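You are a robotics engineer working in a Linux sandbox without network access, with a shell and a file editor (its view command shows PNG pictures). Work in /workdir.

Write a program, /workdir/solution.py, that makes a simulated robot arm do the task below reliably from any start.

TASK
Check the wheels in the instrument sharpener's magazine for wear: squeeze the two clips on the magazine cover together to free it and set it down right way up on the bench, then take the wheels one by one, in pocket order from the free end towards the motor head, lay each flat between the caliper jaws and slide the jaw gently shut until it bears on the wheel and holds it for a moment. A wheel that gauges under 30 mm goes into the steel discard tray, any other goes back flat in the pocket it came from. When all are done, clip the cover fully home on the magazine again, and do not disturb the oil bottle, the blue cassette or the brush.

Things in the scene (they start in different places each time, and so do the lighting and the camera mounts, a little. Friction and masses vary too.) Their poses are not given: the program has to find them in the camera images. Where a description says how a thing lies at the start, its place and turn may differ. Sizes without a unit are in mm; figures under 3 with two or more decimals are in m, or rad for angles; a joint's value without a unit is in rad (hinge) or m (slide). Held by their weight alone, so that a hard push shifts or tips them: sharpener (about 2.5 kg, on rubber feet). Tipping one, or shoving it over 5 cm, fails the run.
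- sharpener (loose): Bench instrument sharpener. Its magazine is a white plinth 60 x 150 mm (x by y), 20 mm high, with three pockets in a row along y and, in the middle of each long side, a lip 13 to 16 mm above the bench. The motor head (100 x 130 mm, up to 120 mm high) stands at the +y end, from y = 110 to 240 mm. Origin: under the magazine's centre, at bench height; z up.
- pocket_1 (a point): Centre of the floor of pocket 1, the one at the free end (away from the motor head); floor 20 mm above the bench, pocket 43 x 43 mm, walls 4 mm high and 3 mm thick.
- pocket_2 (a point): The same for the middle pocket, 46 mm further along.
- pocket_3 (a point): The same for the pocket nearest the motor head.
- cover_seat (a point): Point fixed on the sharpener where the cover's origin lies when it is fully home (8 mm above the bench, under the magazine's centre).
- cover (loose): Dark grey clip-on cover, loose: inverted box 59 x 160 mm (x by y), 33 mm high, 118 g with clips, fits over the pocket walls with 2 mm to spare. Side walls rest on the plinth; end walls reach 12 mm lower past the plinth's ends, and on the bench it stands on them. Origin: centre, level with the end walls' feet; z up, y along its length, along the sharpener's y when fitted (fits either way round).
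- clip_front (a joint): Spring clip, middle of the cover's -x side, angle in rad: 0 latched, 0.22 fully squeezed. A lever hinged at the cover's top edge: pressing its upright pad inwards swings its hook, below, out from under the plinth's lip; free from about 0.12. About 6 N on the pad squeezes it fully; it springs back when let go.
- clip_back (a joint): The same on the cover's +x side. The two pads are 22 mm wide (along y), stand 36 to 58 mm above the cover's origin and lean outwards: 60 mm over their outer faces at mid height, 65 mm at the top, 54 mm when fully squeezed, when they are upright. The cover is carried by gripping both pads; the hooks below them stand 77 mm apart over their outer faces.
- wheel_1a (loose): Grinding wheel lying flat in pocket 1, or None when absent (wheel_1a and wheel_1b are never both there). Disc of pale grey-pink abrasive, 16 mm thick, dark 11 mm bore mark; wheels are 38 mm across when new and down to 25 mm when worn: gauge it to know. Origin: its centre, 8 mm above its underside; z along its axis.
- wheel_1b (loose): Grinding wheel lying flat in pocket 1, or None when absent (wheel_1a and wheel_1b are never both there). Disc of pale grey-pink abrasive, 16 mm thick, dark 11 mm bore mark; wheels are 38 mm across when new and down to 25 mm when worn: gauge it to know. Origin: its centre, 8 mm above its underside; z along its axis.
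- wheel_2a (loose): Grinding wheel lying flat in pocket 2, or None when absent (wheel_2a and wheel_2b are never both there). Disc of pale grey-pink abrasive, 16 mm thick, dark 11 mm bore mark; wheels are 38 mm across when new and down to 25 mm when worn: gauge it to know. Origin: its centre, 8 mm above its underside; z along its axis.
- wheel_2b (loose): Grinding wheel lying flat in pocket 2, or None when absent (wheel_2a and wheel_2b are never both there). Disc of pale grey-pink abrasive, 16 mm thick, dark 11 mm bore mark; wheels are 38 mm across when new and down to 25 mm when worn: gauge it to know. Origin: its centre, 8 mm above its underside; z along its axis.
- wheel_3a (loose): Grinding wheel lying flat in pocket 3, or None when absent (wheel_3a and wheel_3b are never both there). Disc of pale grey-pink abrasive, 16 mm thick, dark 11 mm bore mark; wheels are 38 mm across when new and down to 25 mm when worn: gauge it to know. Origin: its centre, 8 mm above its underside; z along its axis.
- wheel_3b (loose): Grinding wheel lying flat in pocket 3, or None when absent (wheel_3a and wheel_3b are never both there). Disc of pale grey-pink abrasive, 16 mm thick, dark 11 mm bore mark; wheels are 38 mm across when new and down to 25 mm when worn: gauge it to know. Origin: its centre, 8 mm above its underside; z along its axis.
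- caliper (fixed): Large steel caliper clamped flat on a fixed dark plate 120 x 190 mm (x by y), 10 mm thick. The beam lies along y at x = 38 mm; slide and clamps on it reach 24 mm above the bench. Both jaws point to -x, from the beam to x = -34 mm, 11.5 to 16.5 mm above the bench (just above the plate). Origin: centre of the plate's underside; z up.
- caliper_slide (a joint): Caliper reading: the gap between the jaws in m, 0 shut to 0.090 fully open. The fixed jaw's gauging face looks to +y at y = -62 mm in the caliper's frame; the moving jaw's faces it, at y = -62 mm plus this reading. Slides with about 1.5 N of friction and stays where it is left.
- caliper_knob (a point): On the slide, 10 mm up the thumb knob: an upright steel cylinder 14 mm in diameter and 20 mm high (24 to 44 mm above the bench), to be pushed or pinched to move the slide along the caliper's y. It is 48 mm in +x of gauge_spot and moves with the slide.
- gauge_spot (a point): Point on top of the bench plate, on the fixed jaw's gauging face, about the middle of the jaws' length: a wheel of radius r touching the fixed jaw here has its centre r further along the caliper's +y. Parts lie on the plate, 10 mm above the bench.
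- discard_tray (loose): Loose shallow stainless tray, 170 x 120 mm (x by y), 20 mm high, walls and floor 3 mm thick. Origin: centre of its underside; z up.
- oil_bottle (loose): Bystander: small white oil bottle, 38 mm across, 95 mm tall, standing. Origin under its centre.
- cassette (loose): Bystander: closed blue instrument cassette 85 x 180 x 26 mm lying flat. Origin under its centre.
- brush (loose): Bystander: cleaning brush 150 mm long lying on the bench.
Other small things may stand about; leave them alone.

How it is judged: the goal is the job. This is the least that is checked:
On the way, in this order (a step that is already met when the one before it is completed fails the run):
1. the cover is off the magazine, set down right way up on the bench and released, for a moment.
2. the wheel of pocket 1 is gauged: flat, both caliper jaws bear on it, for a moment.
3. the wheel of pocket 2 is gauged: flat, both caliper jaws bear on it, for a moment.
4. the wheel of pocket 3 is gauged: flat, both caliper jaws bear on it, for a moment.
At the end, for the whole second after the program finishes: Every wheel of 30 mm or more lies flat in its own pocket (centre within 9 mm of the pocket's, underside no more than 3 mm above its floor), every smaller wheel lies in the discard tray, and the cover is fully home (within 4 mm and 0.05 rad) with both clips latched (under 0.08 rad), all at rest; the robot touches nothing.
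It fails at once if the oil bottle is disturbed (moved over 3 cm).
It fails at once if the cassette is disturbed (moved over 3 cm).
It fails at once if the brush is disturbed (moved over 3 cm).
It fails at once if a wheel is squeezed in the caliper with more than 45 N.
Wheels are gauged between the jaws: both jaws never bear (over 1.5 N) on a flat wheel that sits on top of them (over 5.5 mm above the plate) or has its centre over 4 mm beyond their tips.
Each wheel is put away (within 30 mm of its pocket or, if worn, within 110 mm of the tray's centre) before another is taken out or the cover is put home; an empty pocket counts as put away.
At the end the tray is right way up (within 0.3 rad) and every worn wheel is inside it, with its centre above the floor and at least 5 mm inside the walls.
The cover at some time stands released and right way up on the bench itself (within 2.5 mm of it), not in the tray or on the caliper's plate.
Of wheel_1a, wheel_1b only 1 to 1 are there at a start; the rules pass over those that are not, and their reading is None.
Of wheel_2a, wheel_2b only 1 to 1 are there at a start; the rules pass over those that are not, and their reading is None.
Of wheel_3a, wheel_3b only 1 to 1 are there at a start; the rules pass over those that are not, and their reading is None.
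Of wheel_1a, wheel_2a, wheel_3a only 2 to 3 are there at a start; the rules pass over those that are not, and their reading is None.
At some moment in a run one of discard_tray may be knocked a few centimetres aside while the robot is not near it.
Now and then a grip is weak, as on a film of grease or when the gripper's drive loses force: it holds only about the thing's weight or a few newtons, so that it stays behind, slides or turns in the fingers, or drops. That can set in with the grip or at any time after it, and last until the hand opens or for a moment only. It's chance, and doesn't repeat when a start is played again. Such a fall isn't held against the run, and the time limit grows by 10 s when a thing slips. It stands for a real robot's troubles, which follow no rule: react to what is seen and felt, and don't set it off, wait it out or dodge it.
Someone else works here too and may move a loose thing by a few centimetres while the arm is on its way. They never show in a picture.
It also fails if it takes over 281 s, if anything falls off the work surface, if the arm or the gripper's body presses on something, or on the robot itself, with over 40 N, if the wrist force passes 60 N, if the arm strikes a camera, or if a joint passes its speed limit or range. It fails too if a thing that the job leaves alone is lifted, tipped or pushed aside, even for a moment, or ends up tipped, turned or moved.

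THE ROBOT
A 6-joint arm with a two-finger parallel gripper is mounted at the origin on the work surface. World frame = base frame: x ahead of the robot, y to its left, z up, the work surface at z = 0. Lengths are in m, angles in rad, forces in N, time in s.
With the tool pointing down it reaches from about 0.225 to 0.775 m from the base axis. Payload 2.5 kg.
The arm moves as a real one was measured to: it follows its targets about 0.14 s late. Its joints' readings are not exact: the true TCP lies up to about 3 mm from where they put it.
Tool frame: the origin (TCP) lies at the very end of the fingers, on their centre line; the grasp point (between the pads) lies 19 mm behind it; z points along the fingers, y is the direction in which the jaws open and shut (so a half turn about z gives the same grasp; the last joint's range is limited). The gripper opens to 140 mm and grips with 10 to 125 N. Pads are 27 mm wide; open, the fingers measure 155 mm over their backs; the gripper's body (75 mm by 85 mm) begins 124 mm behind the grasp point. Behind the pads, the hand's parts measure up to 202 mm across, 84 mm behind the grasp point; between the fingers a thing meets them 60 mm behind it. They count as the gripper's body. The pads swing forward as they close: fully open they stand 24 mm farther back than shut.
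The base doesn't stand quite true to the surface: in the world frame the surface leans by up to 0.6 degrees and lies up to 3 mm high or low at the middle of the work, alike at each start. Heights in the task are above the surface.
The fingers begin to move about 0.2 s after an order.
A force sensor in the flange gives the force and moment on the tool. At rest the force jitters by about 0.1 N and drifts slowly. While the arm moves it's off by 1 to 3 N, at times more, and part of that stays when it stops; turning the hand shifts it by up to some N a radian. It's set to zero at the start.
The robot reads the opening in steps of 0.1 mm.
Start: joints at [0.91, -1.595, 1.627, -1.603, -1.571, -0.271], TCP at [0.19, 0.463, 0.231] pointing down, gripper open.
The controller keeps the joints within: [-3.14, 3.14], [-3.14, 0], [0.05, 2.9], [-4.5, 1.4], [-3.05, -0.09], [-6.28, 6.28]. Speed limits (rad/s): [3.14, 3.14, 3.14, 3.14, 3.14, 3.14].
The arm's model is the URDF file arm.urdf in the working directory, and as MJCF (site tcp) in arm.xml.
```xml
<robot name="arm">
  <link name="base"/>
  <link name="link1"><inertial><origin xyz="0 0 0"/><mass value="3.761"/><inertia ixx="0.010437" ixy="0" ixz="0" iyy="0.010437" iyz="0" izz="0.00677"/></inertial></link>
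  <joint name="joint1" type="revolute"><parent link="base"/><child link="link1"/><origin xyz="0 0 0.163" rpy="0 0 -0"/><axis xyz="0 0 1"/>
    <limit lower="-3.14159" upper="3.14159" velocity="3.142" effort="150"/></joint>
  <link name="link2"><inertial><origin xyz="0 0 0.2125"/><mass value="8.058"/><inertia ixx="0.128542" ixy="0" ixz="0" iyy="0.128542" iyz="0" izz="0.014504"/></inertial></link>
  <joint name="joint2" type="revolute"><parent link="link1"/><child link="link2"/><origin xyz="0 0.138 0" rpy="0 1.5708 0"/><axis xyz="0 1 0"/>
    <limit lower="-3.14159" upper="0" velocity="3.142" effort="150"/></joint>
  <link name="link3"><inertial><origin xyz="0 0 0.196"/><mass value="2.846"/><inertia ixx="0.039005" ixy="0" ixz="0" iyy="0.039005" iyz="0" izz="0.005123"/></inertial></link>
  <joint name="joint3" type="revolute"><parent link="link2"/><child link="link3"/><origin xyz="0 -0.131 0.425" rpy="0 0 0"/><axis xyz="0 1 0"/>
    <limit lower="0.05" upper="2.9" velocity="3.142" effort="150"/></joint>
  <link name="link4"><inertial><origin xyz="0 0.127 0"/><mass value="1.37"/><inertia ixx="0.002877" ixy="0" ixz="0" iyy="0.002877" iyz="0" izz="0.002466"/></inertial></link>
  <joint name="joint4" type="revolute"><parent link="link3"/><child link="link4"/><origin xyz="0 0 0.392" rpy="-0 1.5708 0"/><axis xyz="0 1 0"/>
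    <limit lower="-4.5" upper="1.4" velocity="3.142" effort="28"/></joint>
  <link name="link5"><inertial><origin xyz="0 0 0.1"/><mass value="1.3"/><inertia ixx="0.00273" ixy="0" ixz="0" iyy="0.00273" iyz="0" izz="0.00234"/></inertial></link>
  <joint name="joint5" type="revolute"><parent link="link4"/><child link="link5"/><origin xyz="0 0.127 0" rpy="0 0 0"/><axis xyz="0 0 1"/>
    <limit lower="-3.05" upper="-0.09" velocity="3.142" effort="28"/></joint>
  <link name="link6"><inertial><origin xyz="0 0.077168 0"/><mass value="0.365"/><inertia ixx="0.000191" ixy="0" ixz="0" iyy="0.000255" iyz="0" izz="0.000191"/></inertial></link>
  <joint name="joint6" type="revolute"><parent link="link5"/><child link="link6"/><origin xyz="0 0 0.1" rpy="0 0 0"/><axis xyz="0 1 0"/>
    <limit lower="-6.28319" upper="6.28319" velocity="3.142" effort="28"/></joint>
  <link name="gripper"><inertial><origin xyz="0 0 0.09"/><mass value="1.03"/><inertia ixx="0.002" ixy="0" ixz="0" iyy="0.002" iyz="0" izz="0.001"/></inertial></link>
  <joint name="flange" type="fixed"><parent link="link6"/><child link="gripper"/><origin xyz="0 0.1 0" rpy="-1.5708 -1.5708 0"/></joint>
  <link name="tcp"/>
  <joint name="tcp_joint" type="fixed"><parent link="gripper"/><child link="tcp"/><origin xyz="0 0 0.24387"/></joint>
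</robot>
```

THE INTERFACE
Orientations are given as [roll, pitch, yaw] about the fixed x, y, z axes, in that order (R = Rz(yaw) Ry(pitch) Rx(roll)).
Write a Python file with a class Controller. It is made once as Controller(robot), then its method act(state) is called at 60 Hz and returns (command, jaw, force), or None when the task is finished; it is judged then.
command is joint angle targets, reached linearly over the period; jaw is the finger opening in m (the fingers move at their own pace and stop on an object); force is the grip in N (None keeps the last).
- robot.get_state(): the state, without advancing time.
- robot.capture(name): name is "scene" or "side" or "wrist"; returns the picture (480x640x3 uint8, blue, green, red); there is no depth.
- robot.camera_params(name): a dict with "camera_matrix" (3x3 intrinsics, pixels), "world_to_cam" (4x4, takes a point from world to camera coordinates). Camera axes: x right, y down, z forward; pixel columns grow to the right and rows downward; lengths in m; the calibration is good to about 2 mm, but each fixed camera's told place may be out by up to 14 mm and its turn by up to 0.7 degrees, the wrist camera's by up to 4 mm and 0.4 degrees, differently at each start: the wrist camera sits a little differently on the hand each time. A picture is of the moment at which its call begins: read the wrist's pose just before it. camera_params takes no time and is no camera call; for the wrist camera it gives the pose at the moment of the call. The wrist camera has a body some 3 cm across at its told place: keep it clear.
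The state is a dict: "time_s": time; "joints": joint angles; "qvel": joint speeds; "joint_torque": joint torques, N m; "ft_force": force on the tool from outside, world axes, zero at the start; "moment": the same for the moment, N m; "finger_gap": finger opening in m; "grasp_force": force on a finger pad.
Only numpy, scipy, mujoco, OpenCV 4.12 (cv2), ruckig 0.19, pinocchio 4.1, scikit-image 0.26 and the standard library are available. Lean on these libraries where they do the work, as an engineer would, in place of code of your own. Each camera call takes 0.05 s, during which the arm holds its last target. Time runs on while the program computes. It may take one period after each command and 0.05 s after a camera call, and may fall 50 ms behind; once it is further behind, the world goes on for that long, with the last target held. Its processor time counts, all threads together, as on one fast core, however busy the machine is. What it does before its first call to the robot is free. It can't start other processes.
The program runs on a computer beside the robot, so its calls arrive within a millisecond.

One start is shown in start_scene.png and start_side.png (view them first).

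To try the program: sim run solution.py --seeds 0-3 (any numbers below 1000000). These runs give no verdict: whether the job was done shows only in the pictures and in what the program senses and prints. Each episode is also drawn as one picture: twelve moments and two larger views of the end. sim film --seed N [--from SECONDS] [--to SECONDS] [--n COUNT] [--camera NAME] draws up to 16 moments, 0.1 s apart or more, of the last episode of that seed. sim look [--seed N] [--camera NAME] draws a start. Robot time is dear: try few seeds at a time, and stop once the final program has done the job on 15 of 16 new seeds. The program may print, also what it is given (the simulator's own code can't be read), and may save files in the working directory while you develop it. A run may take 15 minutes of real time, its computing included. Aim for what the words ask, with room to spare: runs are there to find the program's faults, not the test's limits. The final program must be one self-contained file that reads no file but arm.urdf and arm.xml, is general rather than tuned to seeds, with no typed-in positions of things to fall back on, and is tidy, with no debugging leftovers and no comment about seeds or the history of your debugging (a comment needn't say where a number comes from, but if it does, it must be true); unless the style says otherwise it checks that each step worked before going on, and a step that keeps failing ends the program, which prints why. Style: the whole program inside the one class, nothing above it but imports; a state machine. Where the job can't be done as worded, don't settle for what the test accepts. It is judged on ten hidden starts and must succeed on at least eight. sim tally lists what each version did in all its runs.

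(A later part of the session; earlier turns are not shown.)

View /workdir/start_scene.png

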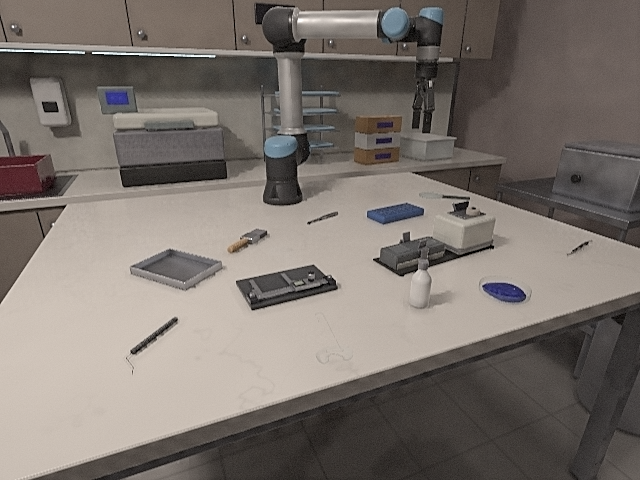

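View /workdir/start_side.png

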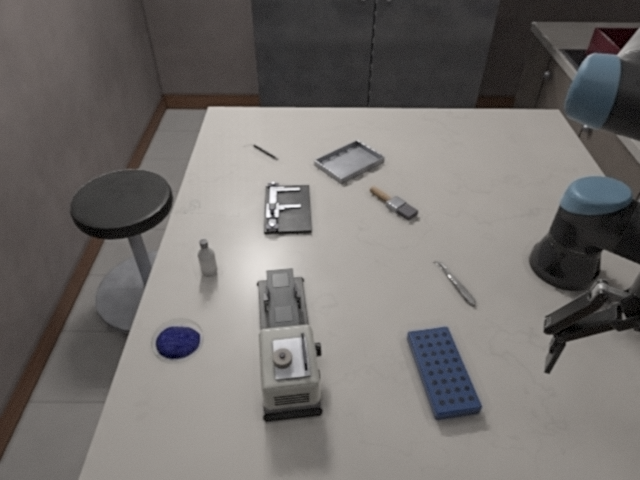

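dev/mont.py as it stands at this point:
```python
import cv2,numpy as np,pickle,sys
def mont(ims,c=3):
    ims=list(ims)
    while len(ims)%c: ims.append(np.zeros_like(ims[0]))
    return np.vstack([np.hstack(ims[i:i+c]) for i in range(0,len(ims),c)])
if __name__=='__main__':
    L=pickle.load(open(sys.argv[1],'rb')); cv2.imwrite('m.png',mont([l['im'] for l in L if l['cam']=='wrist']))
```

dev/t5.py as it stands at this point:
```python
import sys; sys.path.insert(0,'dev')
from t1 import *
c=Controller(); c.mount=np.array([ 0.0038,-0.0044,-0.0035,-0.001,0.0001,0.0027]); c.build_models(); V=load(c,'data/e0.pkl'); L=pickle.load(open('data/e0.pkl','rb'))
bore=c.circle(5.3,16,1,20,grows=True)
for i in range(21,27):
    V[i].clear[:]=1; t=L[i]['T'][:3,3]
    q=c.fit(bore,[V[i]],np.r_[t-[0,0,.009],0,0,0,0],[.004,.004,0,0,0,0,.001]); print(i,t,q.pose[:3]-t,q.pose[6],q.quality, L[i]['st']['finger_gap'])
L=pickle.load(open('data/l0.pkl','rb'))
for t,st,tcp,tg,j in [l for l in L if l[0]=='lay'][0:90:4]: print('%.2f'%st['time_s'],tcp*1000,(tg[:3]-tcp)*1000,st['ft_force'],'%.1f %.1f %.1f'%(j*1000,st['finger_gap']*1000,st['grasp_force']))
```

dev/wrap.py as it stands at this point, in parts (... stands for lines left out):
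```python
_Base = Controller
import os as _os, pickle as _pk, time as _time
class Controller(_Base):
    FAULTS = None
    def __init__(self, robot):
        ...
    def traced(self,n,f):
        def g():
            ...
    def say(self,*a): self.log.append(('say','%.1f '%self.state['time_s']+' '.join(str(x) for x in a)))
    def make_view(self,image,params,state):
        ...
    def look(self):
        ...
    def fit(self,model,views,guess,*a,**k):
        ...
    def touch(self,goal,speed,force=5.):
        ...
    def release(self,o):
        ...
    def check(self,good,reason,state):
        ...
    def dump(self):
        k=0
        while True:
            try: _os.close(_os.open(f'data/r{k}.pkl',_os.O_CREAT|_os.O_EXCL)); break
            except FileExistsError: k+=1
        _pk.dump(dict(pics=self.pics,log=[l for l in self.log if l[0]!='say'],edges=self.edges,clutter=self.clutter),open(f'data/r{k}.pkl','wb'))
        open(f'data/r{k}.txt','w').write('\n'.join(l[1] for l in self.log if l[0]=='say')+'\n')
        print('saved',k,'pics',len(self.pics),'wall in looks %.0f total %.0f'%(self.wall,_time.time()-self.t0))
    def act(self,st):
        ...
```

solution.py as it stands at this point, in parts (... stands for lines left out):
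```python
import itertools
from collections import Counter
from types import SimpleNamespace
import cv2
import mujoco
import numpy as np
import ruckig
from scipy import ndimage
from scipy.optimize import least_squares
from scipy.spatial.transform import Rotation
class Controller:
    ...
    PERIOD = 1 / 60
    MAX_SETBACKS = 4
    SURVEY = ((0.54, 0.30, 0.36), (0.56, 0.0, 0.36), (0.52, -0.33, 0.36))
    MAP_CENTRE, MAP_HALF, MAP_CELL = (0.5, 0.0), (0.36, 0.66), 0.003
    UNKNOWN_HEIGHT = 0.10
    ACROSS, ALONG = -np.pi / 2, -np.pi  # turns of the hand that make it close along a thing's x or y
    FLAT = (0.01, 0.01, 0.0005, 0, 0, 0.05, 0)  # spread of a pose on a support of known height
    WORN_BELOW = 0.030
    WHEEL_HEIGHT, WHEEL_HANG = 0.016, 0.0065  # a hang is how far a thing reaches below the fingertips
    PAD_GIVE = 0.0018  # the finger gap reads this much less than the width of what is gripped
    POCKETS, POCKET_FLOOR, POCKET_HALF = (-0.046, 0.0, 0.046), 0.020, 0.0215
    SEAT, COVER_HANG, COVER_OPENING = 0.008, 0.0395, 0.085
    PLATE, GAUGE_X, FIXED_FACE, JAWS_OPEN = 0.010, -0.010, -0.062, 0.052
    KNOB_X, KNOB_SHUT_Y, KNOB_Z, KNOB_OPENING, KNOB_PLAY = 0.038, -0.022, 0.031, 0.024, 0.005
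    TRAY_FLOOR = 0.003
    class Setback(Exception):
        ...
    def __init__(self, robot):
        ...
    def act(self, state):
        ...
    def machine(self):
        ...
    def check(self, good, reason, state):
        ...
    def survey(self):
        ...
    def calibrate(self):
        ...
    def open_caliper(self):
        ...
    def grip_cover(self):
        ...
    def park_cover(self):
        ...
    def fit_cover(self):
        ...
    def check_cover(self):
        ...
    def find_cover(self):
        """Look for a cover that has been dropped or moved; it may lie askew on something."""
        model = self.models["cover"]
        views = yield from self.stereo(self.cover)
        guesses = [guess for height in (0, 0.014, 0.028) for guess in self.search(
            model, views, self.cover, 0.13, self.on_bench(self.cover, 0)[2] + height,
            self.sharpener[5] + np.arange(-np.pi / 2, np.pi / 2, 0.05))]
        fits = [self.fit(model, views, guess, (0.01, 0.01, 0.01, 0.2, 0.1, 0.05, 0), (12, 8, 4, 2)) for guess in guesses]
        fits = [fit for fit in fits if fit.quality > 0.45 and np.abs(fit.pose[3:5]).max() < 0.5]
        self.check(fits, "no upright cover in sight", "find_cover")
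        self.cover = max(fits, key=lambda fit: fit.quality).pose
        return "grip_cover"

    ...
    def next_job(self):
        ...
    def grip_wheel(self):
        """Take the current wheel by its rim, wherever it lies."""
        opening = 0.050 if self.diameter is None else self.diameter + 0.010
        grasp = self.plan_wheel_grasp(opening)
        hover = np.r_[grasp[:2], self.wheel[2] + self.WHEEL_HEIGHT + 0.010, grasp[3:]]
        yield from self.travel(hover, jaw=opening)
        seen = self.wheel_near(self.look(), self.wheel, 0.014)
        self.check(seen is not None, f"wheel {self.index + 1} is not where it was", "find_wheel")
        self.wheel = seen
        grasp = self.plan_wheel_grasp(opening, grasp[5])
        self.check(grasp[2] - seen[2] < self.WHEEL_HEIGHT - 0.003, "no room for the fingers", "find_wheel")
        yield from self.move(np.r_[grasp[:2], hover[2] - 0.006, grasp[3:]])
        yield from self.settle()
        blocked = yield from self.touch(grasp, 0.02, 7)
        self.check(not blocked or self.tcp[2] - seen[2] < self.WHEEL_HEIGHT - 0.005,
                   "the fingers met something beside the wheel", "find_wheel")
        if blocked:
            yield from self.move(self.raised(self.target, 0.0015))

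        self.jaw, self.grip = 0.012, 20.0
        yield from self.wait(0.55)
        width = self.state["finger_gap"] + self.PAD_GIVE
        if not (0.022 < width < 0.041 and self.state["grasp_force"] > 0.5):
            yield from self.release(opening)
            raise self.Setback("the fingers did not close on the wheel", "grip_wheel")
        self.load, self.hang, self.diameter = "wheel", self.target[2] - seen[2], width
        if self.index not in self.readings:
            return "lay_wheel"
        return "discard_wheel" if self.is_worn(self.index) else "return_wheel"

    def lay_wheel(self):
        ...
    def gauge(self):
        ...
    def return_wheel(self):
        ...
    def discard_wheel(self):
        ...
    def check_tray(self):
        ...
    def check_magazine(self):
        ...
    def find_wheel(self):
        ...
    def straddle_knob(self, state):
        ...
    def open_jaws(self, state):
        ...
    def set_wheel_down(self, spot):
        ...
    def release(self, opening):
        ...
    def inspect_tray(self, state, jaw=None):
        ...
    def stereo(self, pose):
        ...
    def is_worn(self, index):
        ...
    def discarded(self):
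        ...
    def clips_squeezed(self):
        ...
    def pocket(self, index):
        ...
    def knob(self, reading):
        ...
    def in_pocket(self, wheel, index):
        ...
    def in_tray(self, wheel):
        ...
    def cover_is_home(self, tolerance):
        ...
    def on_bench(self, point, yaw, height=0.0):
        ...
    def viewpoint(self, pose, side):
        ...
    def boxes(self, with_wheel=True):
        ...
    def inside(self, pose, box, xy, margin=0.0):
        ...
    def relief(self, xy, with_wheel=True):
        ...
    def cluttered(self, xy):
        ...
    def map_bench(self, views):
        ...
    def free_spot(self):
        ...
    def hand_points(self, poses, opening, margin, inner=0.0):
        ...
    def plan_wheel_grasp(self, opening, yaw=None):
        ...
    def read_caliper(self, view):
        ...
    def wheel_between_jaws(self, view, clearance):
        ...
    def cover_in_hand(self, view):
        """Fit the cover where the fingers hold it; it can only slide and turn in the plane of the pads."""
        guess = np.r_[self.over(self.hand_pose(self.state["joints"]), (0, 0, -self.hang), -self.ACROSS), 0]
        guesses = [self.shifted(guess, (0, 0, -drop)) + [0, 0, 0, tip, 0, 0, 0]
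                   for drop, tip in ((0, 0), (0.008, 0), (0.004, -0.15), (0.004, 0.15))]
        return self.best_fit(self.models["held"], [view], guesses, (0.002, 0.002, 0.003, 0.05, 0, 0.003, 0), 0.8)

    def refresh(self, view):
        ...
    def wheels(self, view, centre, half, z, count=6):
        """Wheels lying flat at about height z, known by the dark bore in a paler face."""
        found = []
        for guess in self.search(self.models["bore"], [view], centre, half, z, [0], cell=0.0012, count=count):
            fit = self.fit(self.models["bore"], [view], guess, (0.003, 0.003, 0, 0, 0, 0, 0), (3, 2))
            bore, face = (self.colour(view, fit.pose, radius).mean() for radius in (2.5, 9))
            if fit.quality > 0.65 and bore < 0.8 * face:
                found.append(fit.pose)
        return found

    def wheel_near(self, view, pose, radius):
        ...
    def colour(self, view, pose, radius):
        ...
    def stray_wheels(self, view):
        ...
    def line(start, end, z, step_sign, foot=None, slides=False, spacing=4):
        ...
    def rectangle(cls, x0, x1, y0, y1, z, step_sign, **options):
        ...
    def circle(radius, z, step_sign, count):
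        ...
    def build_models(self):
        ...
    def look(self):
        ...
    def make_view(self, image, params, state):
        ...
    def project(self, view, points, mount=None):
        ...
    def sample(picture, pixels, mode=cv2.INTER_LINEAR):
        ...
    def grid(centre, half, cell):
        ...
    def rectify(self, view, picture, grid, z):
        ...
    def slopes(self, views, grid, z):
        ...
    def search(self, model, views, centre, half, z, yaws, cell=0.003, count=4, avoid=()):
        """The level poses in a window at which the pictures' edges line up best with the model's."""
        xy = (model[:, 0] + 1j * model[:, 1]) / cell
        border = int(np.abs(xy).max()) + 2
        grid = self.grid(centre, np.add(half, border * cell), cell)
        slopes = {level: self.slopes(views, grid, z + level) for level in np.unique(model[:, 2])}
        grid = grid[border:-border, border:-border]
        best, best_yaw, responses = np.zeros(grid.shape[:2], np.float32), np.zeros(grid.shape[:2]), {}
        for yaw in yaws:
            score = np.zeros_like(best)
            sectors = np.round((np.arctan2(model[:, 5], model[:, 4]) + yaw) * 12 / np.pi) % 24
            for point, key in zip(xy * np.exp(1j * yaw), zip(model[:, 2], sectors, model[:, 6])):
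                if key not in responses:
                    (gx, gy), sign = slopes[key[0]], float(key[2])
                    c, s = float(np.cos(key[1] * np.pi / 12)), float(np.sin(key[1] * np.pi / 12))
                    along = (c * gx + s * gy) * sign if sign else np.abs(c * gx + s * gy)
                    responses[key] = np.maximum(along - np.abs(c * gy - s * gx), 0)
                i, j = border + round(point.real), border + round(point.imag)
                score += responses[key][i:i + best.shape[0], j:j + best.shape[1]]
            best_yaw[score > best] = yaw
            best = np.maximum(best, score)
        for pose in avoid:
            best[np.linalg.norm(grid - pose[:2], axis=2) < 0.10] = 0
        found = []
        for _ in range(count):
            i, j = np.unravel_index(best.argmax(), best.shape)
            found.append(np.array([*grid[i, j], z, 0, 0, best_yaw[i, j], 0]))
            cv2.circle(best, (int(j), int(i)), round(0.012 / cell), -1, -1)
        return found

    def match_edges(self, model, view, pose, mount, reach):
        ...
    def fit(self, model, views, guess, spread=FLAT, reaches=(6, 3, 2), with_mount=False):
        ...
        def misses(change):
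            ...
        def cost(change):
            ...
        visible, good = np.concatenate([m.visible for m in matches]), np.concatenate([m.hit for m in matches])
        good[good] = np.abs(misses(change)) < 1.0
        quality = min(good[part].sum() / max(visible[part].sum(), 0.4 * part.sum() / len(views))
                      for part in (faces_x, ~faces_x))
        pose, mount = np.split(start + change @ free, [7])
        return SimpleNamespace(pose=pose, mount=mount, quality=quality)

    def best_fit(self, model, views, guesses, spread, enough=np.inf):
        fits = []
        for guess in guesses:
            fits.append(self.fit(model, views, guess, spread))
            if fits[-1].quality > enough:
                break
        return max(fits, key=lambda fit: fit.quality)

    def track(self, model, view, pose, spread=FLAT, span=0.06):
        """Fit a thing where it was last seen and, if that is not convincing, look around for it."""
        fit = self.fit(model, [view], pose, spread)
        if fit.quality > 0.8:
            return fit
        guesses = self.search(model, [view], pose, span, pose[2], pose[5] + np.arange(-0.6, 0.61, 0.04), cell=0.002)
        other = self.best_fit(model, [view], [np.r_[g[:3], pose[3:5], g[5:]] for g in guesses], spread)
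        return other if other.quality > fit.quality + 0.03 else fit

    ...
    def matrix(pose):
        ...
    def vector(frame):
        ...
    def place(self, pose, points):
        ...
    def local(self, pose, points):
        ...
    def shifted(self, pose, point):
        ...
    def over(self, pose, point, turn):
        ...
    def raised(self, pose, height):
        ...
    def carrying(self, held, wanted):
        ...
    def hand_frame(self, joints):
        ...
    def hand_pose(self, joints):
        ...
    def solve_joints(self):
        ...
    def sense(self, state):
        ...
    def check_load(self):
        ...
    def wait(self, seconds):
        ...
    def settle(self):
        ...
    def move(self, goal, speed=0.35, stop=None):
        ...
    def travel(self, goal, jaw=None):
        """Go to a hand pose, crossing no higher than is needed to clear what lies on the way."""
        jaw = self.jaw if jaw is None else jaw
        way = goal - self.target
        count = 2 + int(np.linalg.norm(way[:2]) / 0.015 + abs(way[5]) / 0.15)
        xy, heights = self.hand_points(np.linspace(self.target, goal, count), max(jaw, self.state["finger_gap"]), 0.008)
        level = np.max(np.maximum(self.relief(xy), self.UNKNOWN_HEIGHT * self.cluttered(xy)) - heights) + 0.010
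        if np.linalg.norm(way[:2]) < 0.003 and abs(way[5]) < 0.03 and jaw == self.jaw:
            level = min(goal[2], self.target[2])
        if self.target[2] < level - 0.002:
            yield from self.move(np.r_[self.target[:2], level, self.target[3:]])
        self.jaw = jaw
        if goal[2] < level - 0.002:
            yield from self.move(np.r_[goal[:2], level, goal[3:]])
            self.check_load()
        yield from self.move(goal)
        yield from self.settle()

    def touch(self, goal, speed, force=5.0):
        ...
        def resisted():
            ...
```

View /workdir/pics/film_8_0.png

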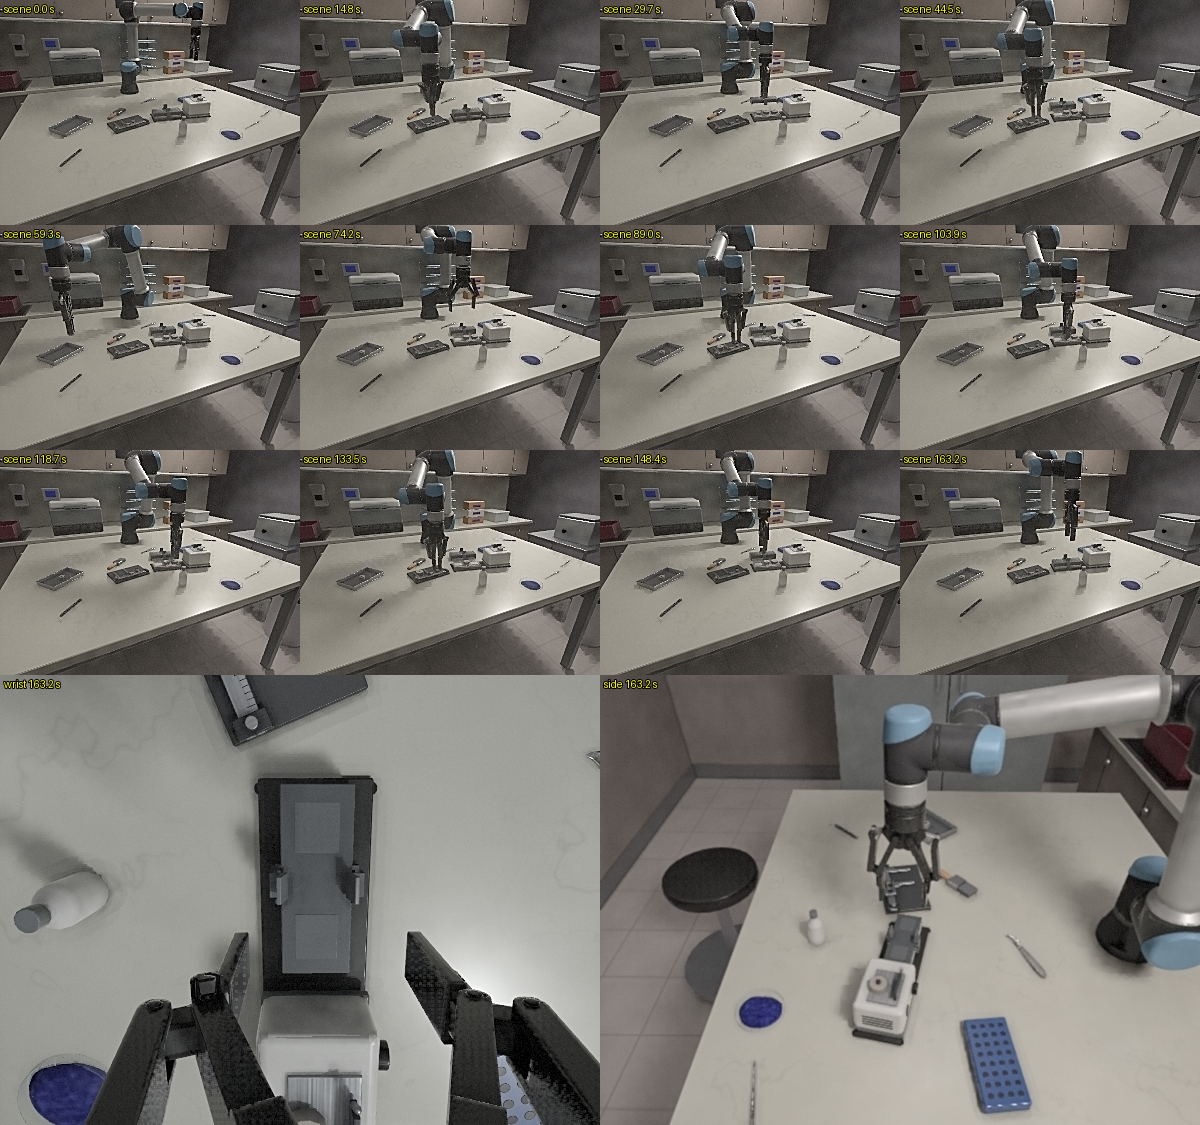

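```bash
cd /workdir; cat > dev/show.py <<'E'
import sys,pickle,numpy as np
np.set_printoptions(precision=1,suppress=True,linewidth=170)
L=pickle.load(open(f'data/r{sys.argv[1]}.pkl','rb'))['log']; a,b,s=float(sys.argv[2]),float(sys.argv[3]),int(sys.argv[4])
for t,st,tcp,tg,j in [l for l in L if a<=l[1]['time_s']<=b][::s]: print(t,'%.2f'%st['time_s'],tcp*1000,(tg[:3]-tcp)*1000,st['ft_force'],'%.1f %.1f %.1f'%(j*1000,st['finger_gap']*1000,st['grasp_force']))
E
cat > dev/pics.py <<'E'
import sys,pickle,cv2; sys.path.insert(0,'dev')
from mont import mont
ims=[]
for a in sys.argv[1:]:
    k,ii=a.split(':'); P=pickle.load(open(f'data/r{k}.pkl','rb'))['pics']
    for i in ii.split(','):
        im=P[int(i)]['im'].copy(); cv2.putText(im,f"{k}:{i} {P[int(i)]['tag']}",(5,15),0,.5,(0,0,255)); ims.append(im)
cv2.imwrite('m.png',mont(ims))
E
python3 dev/show.py 0 69.4 71.2 3; echo; python3 dev/show.py 0 108.8 110.5 3; echo; python3 dev/show.py 0 120.6 122 4; python3 dev/pics.py 0:10,11,17,18,19,21,40,43,44
```

View /workdir/m.png

```text
grip_wheel 69.41 [547.1  38.9  27.7] [ 0.  -0.  -0.1] [ -2.5 -20.8   0.6] 50.0 50.0 0.0
grip_wheel 69.46 [547.1  38.9  27.6] [ 0. -0. -0.] [ -2.1 -20.7   0.5] 12.0 50.0 0.0
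grip_wheel 69.51 [547.1  38.8  27.6] [ 0.  0. -0.] [ -2.3 -20.8   0.4] 12.0 50.0 0.0
grip_wheel 69.56 [547.1  38.8  27.6] [-0.  0. -0.] [ -2.4 -20.7   0.2] 12.0 50.0 0.0
grip_wheel 69.61 [547.1  38.9  27.6] [ 0. -0.  0.] [ -2.4 -20.8   0.4] 12.0 50.0 0.0
grip_wheel 69.66 [547.1  38.8  27.5] [0. 0. 0.] [ -2.3 -20.8   0.3] 12.0 47.7 0.0
grip_wheel 69.71 [547.1  38.8  27.5] [0. 0. 0.] [ -2.3 -20.7   0.4] 12.0 35.9 0.0
grip_wheel 69.76 [547.2  38.8  27.7] [-0.1  0.  -0.2] [ -2.7 -20.9   2.5] 12.0 32.1 19.7
grip_wheel 69.81 [547.2  38.8  27.7] [-0.1  0.  -0.2] [ -2.7 -20.7   2.3] 12.0 32.1 19.7
grip_wheel 69.86 [547.2  38.8  27.7] [-0.1  0.  -0.1] [ -2.6 -20.9   2.2] 12.0 32.1 19.7
grip_wheel 69.91 [547.2  38.9  27.7] [-0.1 -0.  -0.2] [ -1.8 -20.9   0.9] 12.0 32.1 19.7
grip_wheel 69.96 [547.2  38.9  27.6] [-0.1 -0.  -0.1] [ -2.1 -20.7   0.9] 12.0 32.1 19.8
lay_wheel 70.01 [547.2  38.8  27.6] [-0.1  0.  -0. ] [ -2.  -20.6  -0.1] 12.0 33.4 4.7
lay_wheel 70.06 [547.1  38.9  27.6] [ 0.  -0.   0.8] [ -2.2 -20.7   0.2] 12.0 33.8 1.0
lay_wheel 70.11 [547.1  38.8  27.7] [0.  0.  3.1] [ -2.  -20.6  -0.2] 12.0 33.9 0.8
lay_wheel 70.16 [547.   38.8  28.1] [0.1 0.  7.2] [ -1.9 -20.4  -0.6] 12.0 33.9 0.7
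lay_wheel 70.21 [547.   38.8  29.5] [ 0.2  0.  11.8] [ -1.7 -21.3  -0.6] 12.0 33.9 0.6
lay_wheel 70.26 [546.9  38.9  32.4] [ 0.2 -0.  15.3] [ -2.3 -22.2   0.1] 12.0 33.9 0.4
lay_wheel 70.31 [546.9  38.9  36.7] [ 0.2 -0.  16.8] [ -2.8 -20.6  -0.1] 12.0 32.6 0.0
lay_wheel 70.36 [547.   38.9  42. ] [ 0.1 -0.  15.8] [ -3.2 -20.4  -0.5] 12.0 17.7 0.0
lay_wheel 70.41 [547.2  38.8  47.5] [-0.   0.  12.4] [ -2.3 -19.9   0.4] 12.0 12.1 0.0
lay_wheel 70.46 [547.3  38.8  52.4] [-0.2  0.   8. ] [ -2.  -19.3   0.2] 12.0 12.0 0.0
lay_wheel 70.51 [547.4  38.8  56. ] [-0.3  0.   4.4] [ -1.8 -20.3   0.7] 12.0 12.0 0.0
lay_wheel 70.56 [547.4  38.8  58.2] [-0.3 -0.3  2.2] [ -1.4 -20.4   0. ] 12.0 12.0 0.0
lay_wheel 70.61 [547.3  38.8  59.3] [-0.2 -2.1  1.1] [ -2.  -20.8   0.3] 12.0 12.0 0.0
lay_wheel 70.66 [547.2  38.5  59.9] [-0.1 -5.7  0.5] [ -2.4 -20.6  -0.3] 12.0 12.0 0.0
lay_wheel 70.71 [547.2  37.4  60.1] [ -0.  -11.1   0.3] [ -2.7 -19.7  -0. ] 12.0 12.0 0.0
lay_wheel 70.76 [547.2  34.9  60.3] [ -0.  -17.5   0.1] [ -2.2 -18.9   0.2] 12.0 12.0 0.0
lay_wheel 70.81 [547.2  30.5  60.4] [ -0.  -24.6   0.1] [ -2.8 -19.4   0.4] 12.0 12.0 0.0
lay_wheel 70.86 [547.2  23.9  60.4] [ -0.  -31.9  -0. ] [ -1.1 -19.8  -0.9] 12.0 12.0 0.0
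lay_wheel 70.91 [547.3  14.9  60.4] [ -0.1 -39.   -0. ] [ -0.1 -19.7  -1.2] 12.0 12.0 0.0
lay_wheel 70.96 [547.5   3.5  60.5] [ -0.2 -44.8  -0. ] [ -1.4 -19.8   0.1] 12.0 12.0 0.0
lay_wheel 71.01 [547.5 -10.1  60.4] [ -0.2 -48.8  -0. ] [ -2.6 -20.2  -2.6] 12.0 12.0 0.0
lay_wheel 71.06 [547.7 -25.4  60.5] [ -0.4 -51.   -0. ] [ -0.6 -19.   -1.6] 12.0 12.0 0.0
lay_wheel 71.11 [547.8 -41.7  60.4] [ -0.5 -52.1  -0. ] [ -0.7 -19.1   0.6] 12.0 12.0 0.0
lay_wheel 71.16 [547.9 -58.6  60.4] [ -0.5 -52.8  -0. ] [ -0.9 -19.8  -1.4] 12.0 12.0 0.0

grip_wheel 108.80 [559.3  84.4  27.4] [ 0. -0. -0.] [ -2.3 -21.1   0.6] 12.0 50.0 0.0
grip_wheel 108.85 [559.3  84.4  27.4] [-0. -0. -0.] [ -2.2 -21.    0.8] 12.0 50.0 0.0
grip_wheel 108.90 [559.3  84.4  27.4] [-0.  0. -0.] [ -2.3 -21.    0.7] 12.0 50.0 0.0
grip_wheel 108.95 [559.3  84.4  27.4] [ 0. -0. -0.] [ -2.2 -21.    0.7] 12.0 50.0 0.0
grip_wheel 109.00 [559.3  84.4  27.4] [-0.  0. -0.] [ -2.1 -21.1   0.6] 12.0 47.7 0.0
grip_wheel 109.05 [559.3  84.4  27.4] [-0.  0. -0.] [ -4.5 -20.8  11.3] 12.0 36.3 17.2
grip_wheel 109.10 [559.4  84.4  27.6] [-0.1 -0.  -0.2] [ -2.9 -21.2   3. ] 12.0 36.0 19.5
grip_wheel 109.15 [559.4  84.4  27.6] [-0.1  0.  -0.2] [ -2.6 -21.2   2.7] 12.0 36.0 19.5
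grip_wheel 109.20 [559.4  84.4  27.6] [-0.1  0.  -0.2] [ -2.7 -21.2   2.8] 12.0 36.0 19.5
grip_wheel 109.25 [559.5  84.4  27.5] [-0.1  0.  -0.1] [ -2.  -21.1   0.1] 12.0 36.0 19.9
grip_wheel 109.30 [559.4  84.4  27.5] [-0.1  0.  -0.1] [ -2.2 -21.2   0.4] 12.0 36.4 16.0
lay_wheel 109.35 [559.3  84.4  27.4] [0.  0.  0.1] [ -2.2 -21.2   0.2] 12.0 37.6 2.7
lay_wheel 109.40 [559.3  84.4  27.4] [0.  0.  0.8] [ -2.4 -20.8   0.2] 12.0 37.8 1.8
lay_wheel 109.45 [559.3  84.4  27.5] [ 0.  -0.   3.1] [ -2.1 -21.4  -0.1] 12.0 37.8 1.7
lay_wheel 109.50 [559.2  84.4  27.9] [0.1 0.  7.2] [ -2.1 -21.4  -0. ] 12.0 37.8 1.7
lay_wheel 109.55 [559.1  84.4  29.3] [ 0.2 -0.  11.8] [ -2.1 -21.8  -0.7] 12.0 37.8 1.5
lay_wheel 109.60 [559.1  84.4  32.2] [ 0.2  0.  15.4] [ -2.1 -20.9  -1. ] 12.0 37.8 1.0
lay_wheel 109.65 [559.1  84.4  36.5] [ 0.2 -0.  16.9] [ -1.8 -21.3  -0.2] 12.0 34.5 0.0
lay_wheel 109.70 [559.2  84.4  41.9] [ 0.1 -0.  15.9] [ -1.1 -21.   -0.2] 12.0 15.3 0.0
lay_wheel 109.75 [559.4  84.4  47.4] [-0.   0.  12.5] [ -2.6 -21.8   0.1] 12.0 12.1 0.0
lay_wheel 109.80 [559.5  84.4  52.3] [-0.2 -0.   8.1] [ -2.4 -22.2   1. ] 12.0 12.0 0.0
lay_wheel 109.85 [559.6  84.4  55.9] [-0.3  0.   4.5] [ -2.9 -21.3   0.2] 12.0 12.0 0.0
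lay_wheel 109.90 [559.6  84.4  58.1] [-0.3 -0.4  2.3] [ -1.7 -20.3   0.5] 12.0 12.0 0.0
lay_wheel 109.95 [559.5  84.3  59.3] [-0.3 -2.1  1.1] [ -1.8 -20.9   0.1] 12.0 12.0 0.0
lay_wheel 110.00 [559.4  84.1  59.9] [-0.3 -5.7  0.5] [ -1.6 -20.8  -0.3] 12.0 12.0 0.0
lay_wheel 110.05 [559.4  82.9  60.2] [ -0.5 -11.1   0.2] [ -2.4 -19.6  -0.8] 12.0 12.0 0.0
lay_wheel 110.10 [559.2  80.5  60.3] [ -0.8 -17.6   0.1] [ -1.5 -19.   -0.8] 12.0 12.0 0.0
lay_wheel 110.15 [559.1  76.   60.4] [ -1.  -24.6   0. ] [ -1.5 -19.5  -0.8] 12.0 12.0 0.0
lay_wheel 110.20 [558.8  69.4  60.4] [ -1.3 -31.9   0. ] [ -2.6 -18.9  -1. ] 12.0 12.0 0.0
lay_wheel 110.25 [558.5  60.4  60.4] [ -1.6 -39.    0. ] [ -1.2 -18.4   0.4] 12.0 12.0 0.0
lay_wheel 110.30 [558.2  49.   60.4] [ -2.  -44.8  -0. ] [  0.7 -19.4   0.6] 12.0 12.0 0.0
lay_wheel 110.35 [557.8  35.4  60.4] [ -2.3 -48.7  -0. ] [  0.3 -20.7   0.9] 12.0 12.0 0.0
lay_wheel 110.40 [557.3  20.1  60.4] [ -2.4 -50.9  -0. ] [ -1.5 -18.9   2. ] 12.0 12.0 0.0
lay_wheel 110.45 [556.8   3.7  60.5] [ -2.6 -52.   -0.1] [ -0.2 -20.2   1.1] 12.0 12.0 0.0
lay_wheel 110.50 [556.1 -13.2  60.4] [ -2.7 -52.6  -0. ] [ -0.6 -20.6   0.3] 12.0 12.0 0.0

grip_wheel 120.60 [558.9  85.1  27.1] [ 0.1  0.  -0.1] [ -1.8 -20.9   0.2] 49.3 49.2 0.0
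grip_wheel 120.67 [559.   85.1  27.1] [ 0.  0. -0.] [ -1.7 -20.9   0.5] 12.0 49.2 0.0
grip_wheel 120.73 [559.   85.1  27.1] [ 0. -0. -0.] [ -1.9 -20.8   0.3] 12.0 49.2 0.0
grip_wheel 120.80 [559.   85.1  27.1] [-0.  0. -0.] [ -2.1 -20.8   0.5] 12.0 49.2 0.0
grip_wheel 120.87 [559.   85.1  27.1] [-0.  0. -0.] [ -1.8 -21.    0.3] 12.0 43.3 0.0
grip_wheel 120.93 [559.1  85.1  27.3] [-0.1  0.  -0.2] [ -2.9 -20.9   2.5] 12.0 36.0 19.8
grip_wheel 121.00 [559.1  85.1  27.2] [-0.1 -0.  -0.2] [ -2.7 -20.8   2.7] 12.0 36.0 19.8
grip_wheel 121.07 [559.1  85.1  27.3] [-0.1  0.  -0.2] [ -2.5 -20.8   2.6] 12.0 36.0 19.8
grip_wheel 121.13 [559.1  85.1  27.3] [-0.2  0.  -0.2] [ -2.7 -20.8   2.7] 12.0 36.0 19.8
lay_wheel 121.20 [559.1  85.1  27.2] [-0.1  0.  -0.1] [ -2.7 -20.9   2.8] 12.0 36.0 19.8
lay_wheel 121.27 [559.1  85.1  27.3] [-0.1  0.   1.1] [ -2.3 -20.9   2.4] 12.0 36.0 19.7
lay_wheel 121.33 [558.9  85.1  27.4] [0.  0.  5.7] [ -2.2 -20.8  -0.5] 12.0 36.0 19.6
lay_wheel 121.40 [558.8  85.1  29. ] [ 0.2 -0.  12. ] [ -1.7 -20.8  -0.9] 12.0 36.0 19.6
lay_wheel 121.47 [558.7  85.1  33.2] [ 0.3  0.  16.7] [ -2.4 -20.1  -1.9] 12.0 36.0 19.6
lay_wheel 121.53 [558.8  85.1  39.9] [ 0.2 -0.  17.5] [ -2.1 -21.1   0.2] 12.0 36.0 19.6
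lay_wheel 121.60 [559.   85.1  47.6] [ 0.  -0.  13.7] [ -2.2 -20.5   0.4] 12.0 36.0 19.6
lay_wheel 121.67 [559.2  85.1  54.4] [-0.2 -0.   7.7] [ -2.1 -20.8   0.6] 12.0 36.0 19.6
lay_wheel 121.73 [559.2  85.1  58.7] [-0.2 -0.   3.4] [ -2.5 -20.4  -0.1] 12.0 36.0 19.6
lay_wheel 121.80 [559.2  85.1  60.8] [-0.2 -1.3  1.3] [ -2.1 -20.5  -0.6] 12.0 36.0 19.6
lay_wheel 121.87 [559.   84.8  61.5] [-0.3 -5.7  0.6] [ -1.9 -19.9  -0.6] 12.0 36.0 19.6
lay_wheel 121.93 [558.9  83.   61.9] [ -0.5 -13.2   0.2] [ -2.6 -19.6  -0.7] 12.0 36.0 19.6
lay_wheel 122.00 [558.7  78.4  62. ] [ -0.8 -22.2   0.1] [ -2.7 -20.3  -0.5] 12.0 36.0 19.6
```

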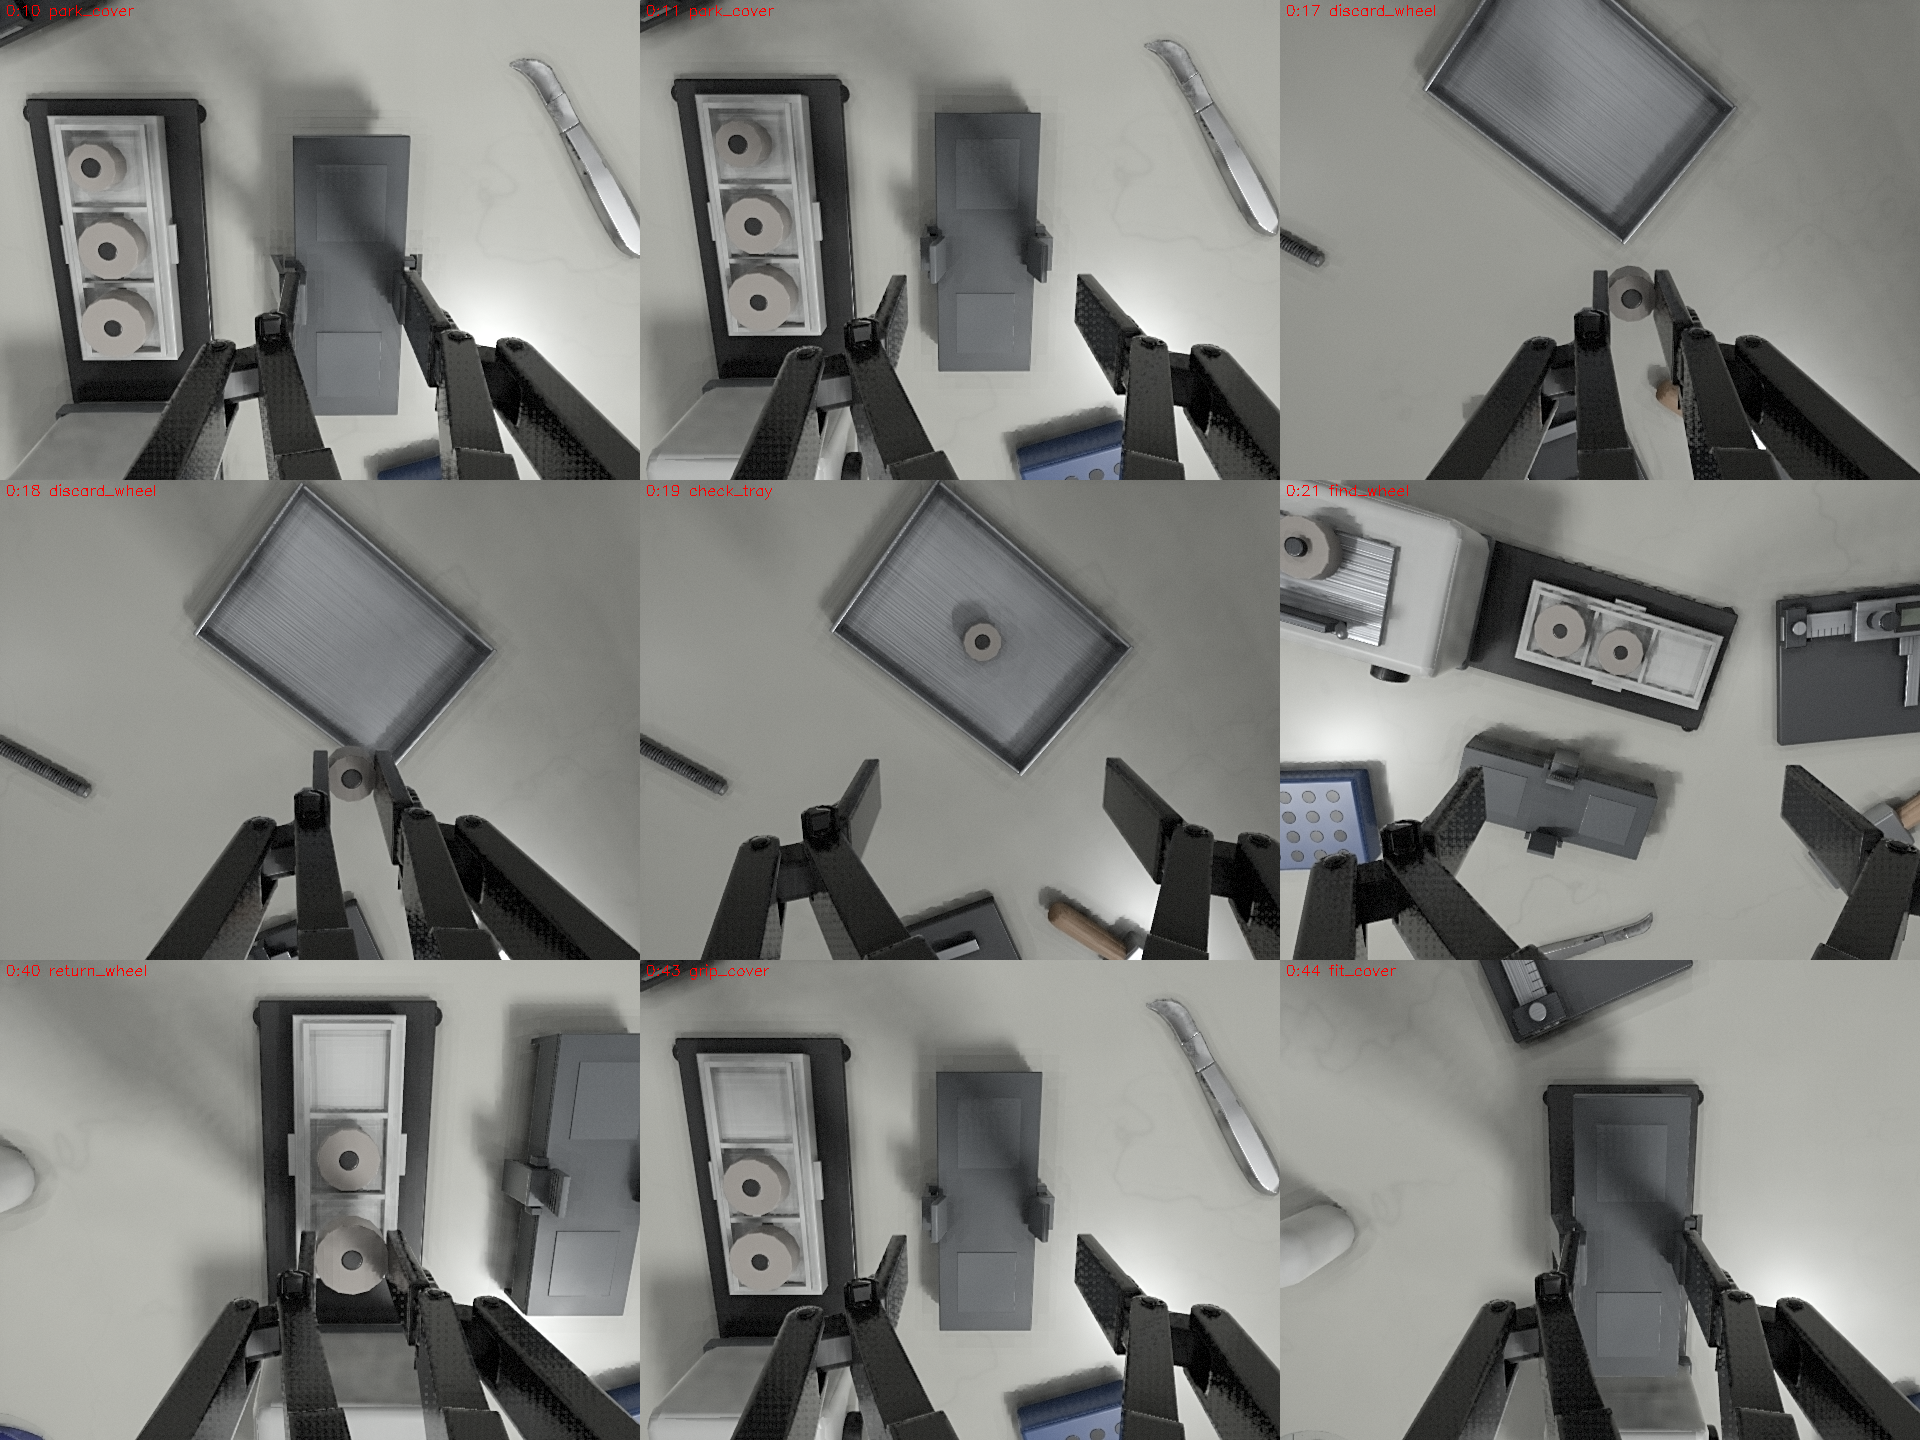

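```bash
cd /workdir; python3 - <<'E'
s=open('solution.py').read()
def rep(a,b,n=1):
    global s
    assert s.count(a)>=1,a
    s=s.replace(a,b)
rep('''            found.append(np.array([*grid[i, j], z, 0, 0, best_yaw[i, j], 0]))''','''            found.append((best[i, j], np.array([*grid[i, j], z, 0, 0, best_yaw[i, j], 0])))''')
rep('''The level poses in a window at which the pictures' edges line up best with the model's."""''','''The level poses in a window at which the pictures' edges line up best with the model's, as (score, pose)."""''')
rep('''        fits = []
        for guess in guesses:
            fits.append(self.fit(model, views, guess, spread))
            if fits[-1].quality > enough:
                break
        return max(fits, key=lambda fit: fit.quality)''','''        """Refine each (score, pose); the best is the one with the greatest score times quality."""
        fits = [(score, self.fit(model, views, guess, spread)) for score, guess in guesses]
        return max(fits, key=lambda entry: entry[0] * entry[1].quality)[1]''')
rep("def best_fit(self, model, views, guesses, spread, enough=np.inf):","def best_fit(self, model, views, guesses, spread):")
rep('''        guesses = [self.shifted(guess, (0, 0, -drop)) + [0, 0, 0, tip, 0, 0, 0]
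''','''        guesses = [(1, self.shifted(guess, (0, 0, -drop)) + [0, 0, 0, tip, 0, 0, 0])
''')
rep("(0.002, 0.002, 0.003, 0.05, 0, 0.003, 0), 0.8)","(0.002, 0.002, 0.003, 0.05, 0, 0.003, 0))")
rep("[np.r_[g[:3], pose[3:5], g[5:]] for g in guesses]","[(score, np.r_[g[:3], pose[3:5], g[5:]]) for score, g in guesses]")
rep("for guess in self.search(self.models[\"bore\"]","for _, guess in self.search(self.models[\"bore\"]")
rep("for height in (0, 0.014, 0.028) for guess in self.search(","for height in (0, 0.014, 0.028) for _, guess in self.search(")
rep('''self.state["grasp_force"] > 0.5):''','''self.state["grasp_force"] > self.grip / 2):''')
rep('''"the fingers did not close on the wheel"''','''"no firm grip on the wheel"''')
rep('''        if self.target[2] < level - 0.002:
            yield from self.move(np.r_[self.target[:2], level, self.target[3:]])
        self.jaw = jaw
        if goal[2] < level - 0.002:
            yield from self.move(np.r_[goal[:2], level, goal[3:]])
            self.check_load()
        yield from self.move(goal)''','''        if self.target[2] < level - 0.002:
            yield from self.move(np.r_[self.target[:2], level, self.target[3:]])
            self.check_load()
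        self.jaw, speed = jaw, 0.22 if self.load else 0.35
        if goal[2] < level - 0.002:
            yield from self.move(np.r_[goal[:2], level, goal[3:]], speed)
            self.check_load()
        yield from self.move(goal, speed)''')
open('solution.py','w').write(s)
E
cat > dev/faults.py <<'E'
    PW, PC = @PW@, @PC@
    f_load=None; f_at=None; f_until=-1; f_n=None
    def FAULTS(self, r):
        t=self.state['time_s']
        if self.f_n is None: self.f_n=Counter(); self.rng=np.random.default_rng()
        if self.load!=self.f_load:
            self.f_load=self.load; self.f_at=None; key=(self.load,self.index,self.index in self.readings)
            if self.load and self.f_n[key]<1 and self.rng.random()<(self.PW if self.load=='wheel' else self.PC):
                self.f_n[key]+=1; self.f_at=t+(self.rng.uniform(.7,2.0) if self.load=='wheel' else self.rng.uniform(1.6,2.7))
        if self.f_at and t>=self.f_at:
            self.f_at=None; self.f_until=t+.3; self.f_gap=self.state['finger_gap']+(.004 if self.load=='wheel' else .014); print('%.1f INJECT'%t,self.load,self.tcp); self.say('INJECT',self.tcp)
        return (r[0],self.f_gap,r[2]) if t<self.f_until else r
E
cat > dev/mk.sh <<'E'
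#!/bin/bash
cat solution.py dev/wrap.py > dev/run.py
if [ -n "$1" ]; then sed "s/@PW@/$1/;s/@PC@/$2/" dev/faults.py >> dev/run.py; fi
E
chmod +x dev/mk.sh; dev/mk.sh 1.0 1.0; time sim run dev/run.py --seeds 2-5
```

```text
seed 2: ran (114.47 s, 7.68 s of it while the program computed)
  peaks (forces smoothed over 0.04 s; joint_speed as a share of its limit): {'wrist_N': 20.75, 'joint_speed': 0.61}; upsets: ['discard_tray knocked at 47.3 s', 'discard_tray was moved 19 mm at 83.9 s']
  printed:
    29.2 INJECT cover [0.5639 0.1007 0.1697]
    30.8 s, park_cover: the cover slipped out of the fingers
    53.8 INJECT wheel [ 0.4423 -0.0847  0.0466]
    59.1 s, gauge: the wheel is not between the jaws
    wheel 1 gauges 25.9 mm: worn
    83.4 INJECT wheel [ 0.4511 -0.103   0.1184]
    84.2 s, discard_wheel: the wheel slipped out of the fingers
    88.9 s, find_wheel: lost sight of the wheel
    92.7 s, find_wheel: lost sight of the wheel
    96.7 s, find_wheel: lost sight of the wheel
    109.0 s, find_wheel: lost sight of the wheel
    113.0 s, find_wheel: lost sight of the wheel
    giving up: find_wheel keeps failing (lost sight of the wheel)
    saved 2 pics 40 wall in looks 15 total 194
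seed 3: ran (137.42 s, 6.0 s of it while the program computed)
  peaks (forces smoothed over 0.04 s; joint_speed as a share of its limit): {'wrist_N': 16.45, 'joint_speed': 0.6}; upsets: ['discard_tray knocked at 39.0 s']
  printed:
    29.6 INJECT cover [0.6392 0.1474 0.1493]
    31.1 s, park_cover: the cover slipped out of the fingers
    53.2 INJECT wheel [ 0.5171 -0.0701  0.0596]
    54.2 s, lay_wheel: the wheel slipped out of the fingers
    wheel 1 gauges 36.1 mm: good
    80.8 INJECT wheel [ 0.507  -0.0901  0.0593]
    81.8 s, return_wheel: the wheel slipped out of the fingers
    100.3 INJECT wheel [0.6321 0.146  0.0594]
    101.4 s, lay_wheel: the wheel slipped out of the fingers
    107.8 s, grip_wheel: wheel 2 is not where it was
    115.0 s, grip_wheel: wheel 2 is not where it was
    122.1 s, grip_wheel: wheel 2 is not where it was
    129.0 s, grip_wheel: wheel 2 is not where it was
    135.9 s, grip_wheel: wheel 2 is not where it was
    giving up: grip_wheel keeps failing (wheel 2 is not where it was)
    saved 3 pics 51 wall in looks 18 total 247
seed 4: ran (146.2 s, 11.17 s of it while the program computed)
  peaks (forces smoothed over 0.04 s; joint_speed as a share of its limit): {'wrist_N': 13.2, 'joint_speed': 0.61}
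  printed:
    28.6 INJECT cover [0.4812 0.1136 0.0865]
    29.7 s, park_cover: the cover slipped out of the fingers
    49.5 INJECT wheel [0.5874 0.1348 0.0529]
    50.5 s, lay_wheel: the wheel slipped out of the fingers
    wheel 1 gauges 26.1 mm: worn
    79.2 INJECT wheel [ 0.5497 -0.1512  0.0531]
    80.7 s, discard_wheel: the wheel slipped out of the fingers
    99.5 s, grip_wheel: wheel 2 is not where it was
    111.7 s, find_wheel: lost sight of the wheel
    121.0 s, find_wheel: cannot place the wheel
    124.8 s, find_wheel: lost sight of the wheel
    133.1 s, find_wheel: lost sight of the wheel
    144.7 s, find_wheel: lost sight of the wheel
    giving up: find_wheel keeps failing (lost sight of the wheel)
    saved 4 pics 56 wall in looks 20 total 255
seed 5: ran (95.12 s, 14.97 s of it while the program computed)
  peaks (forces smoothed over 0.04 s; joint_speed as a share of its limit): {'wrist_N': 9.6, 'joint_speed': 0.58}; upsets: ['discard_tray knocked at 22.8 s']
  printed:
    28.4 INJECT cover [0.5048 0.0971 0.0861]
    29.3 s, park_cover: the cover slipped out of the fingers
    46.1 s, grip_wheel: wheel 1 is not where it was
    56.9 s, find_wheel: lost sight of the wheel
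    65.2 s, find_wheel: lost sight of the wheel
    75.1 s, find_wheel: cannot place the wheel
    82.7 s, find_wheel: lost sight of the wheel
    92.6 s, find_wheel: wheel 1 is nowhere to be seen lying flat
    giving up: find_wheel keeps failing (wheel 1 is nowhere to be seen lying flat)
    saved 1 pics 39 wall in looks 14 total 169
seed 2 drawn, picture: /workdir/pics/film_12_2.png
seed 3 drawn, picture: /workdir/pics/film_12_3.png
seed 4 drawn, picture: /workdir/pics/film_12_4.png
seed 5 drawn, picture: /workdir/pics/film_12_5.png
4 run

real	4m23.681s
user	0m0.046s
sys	0m0.008s
```

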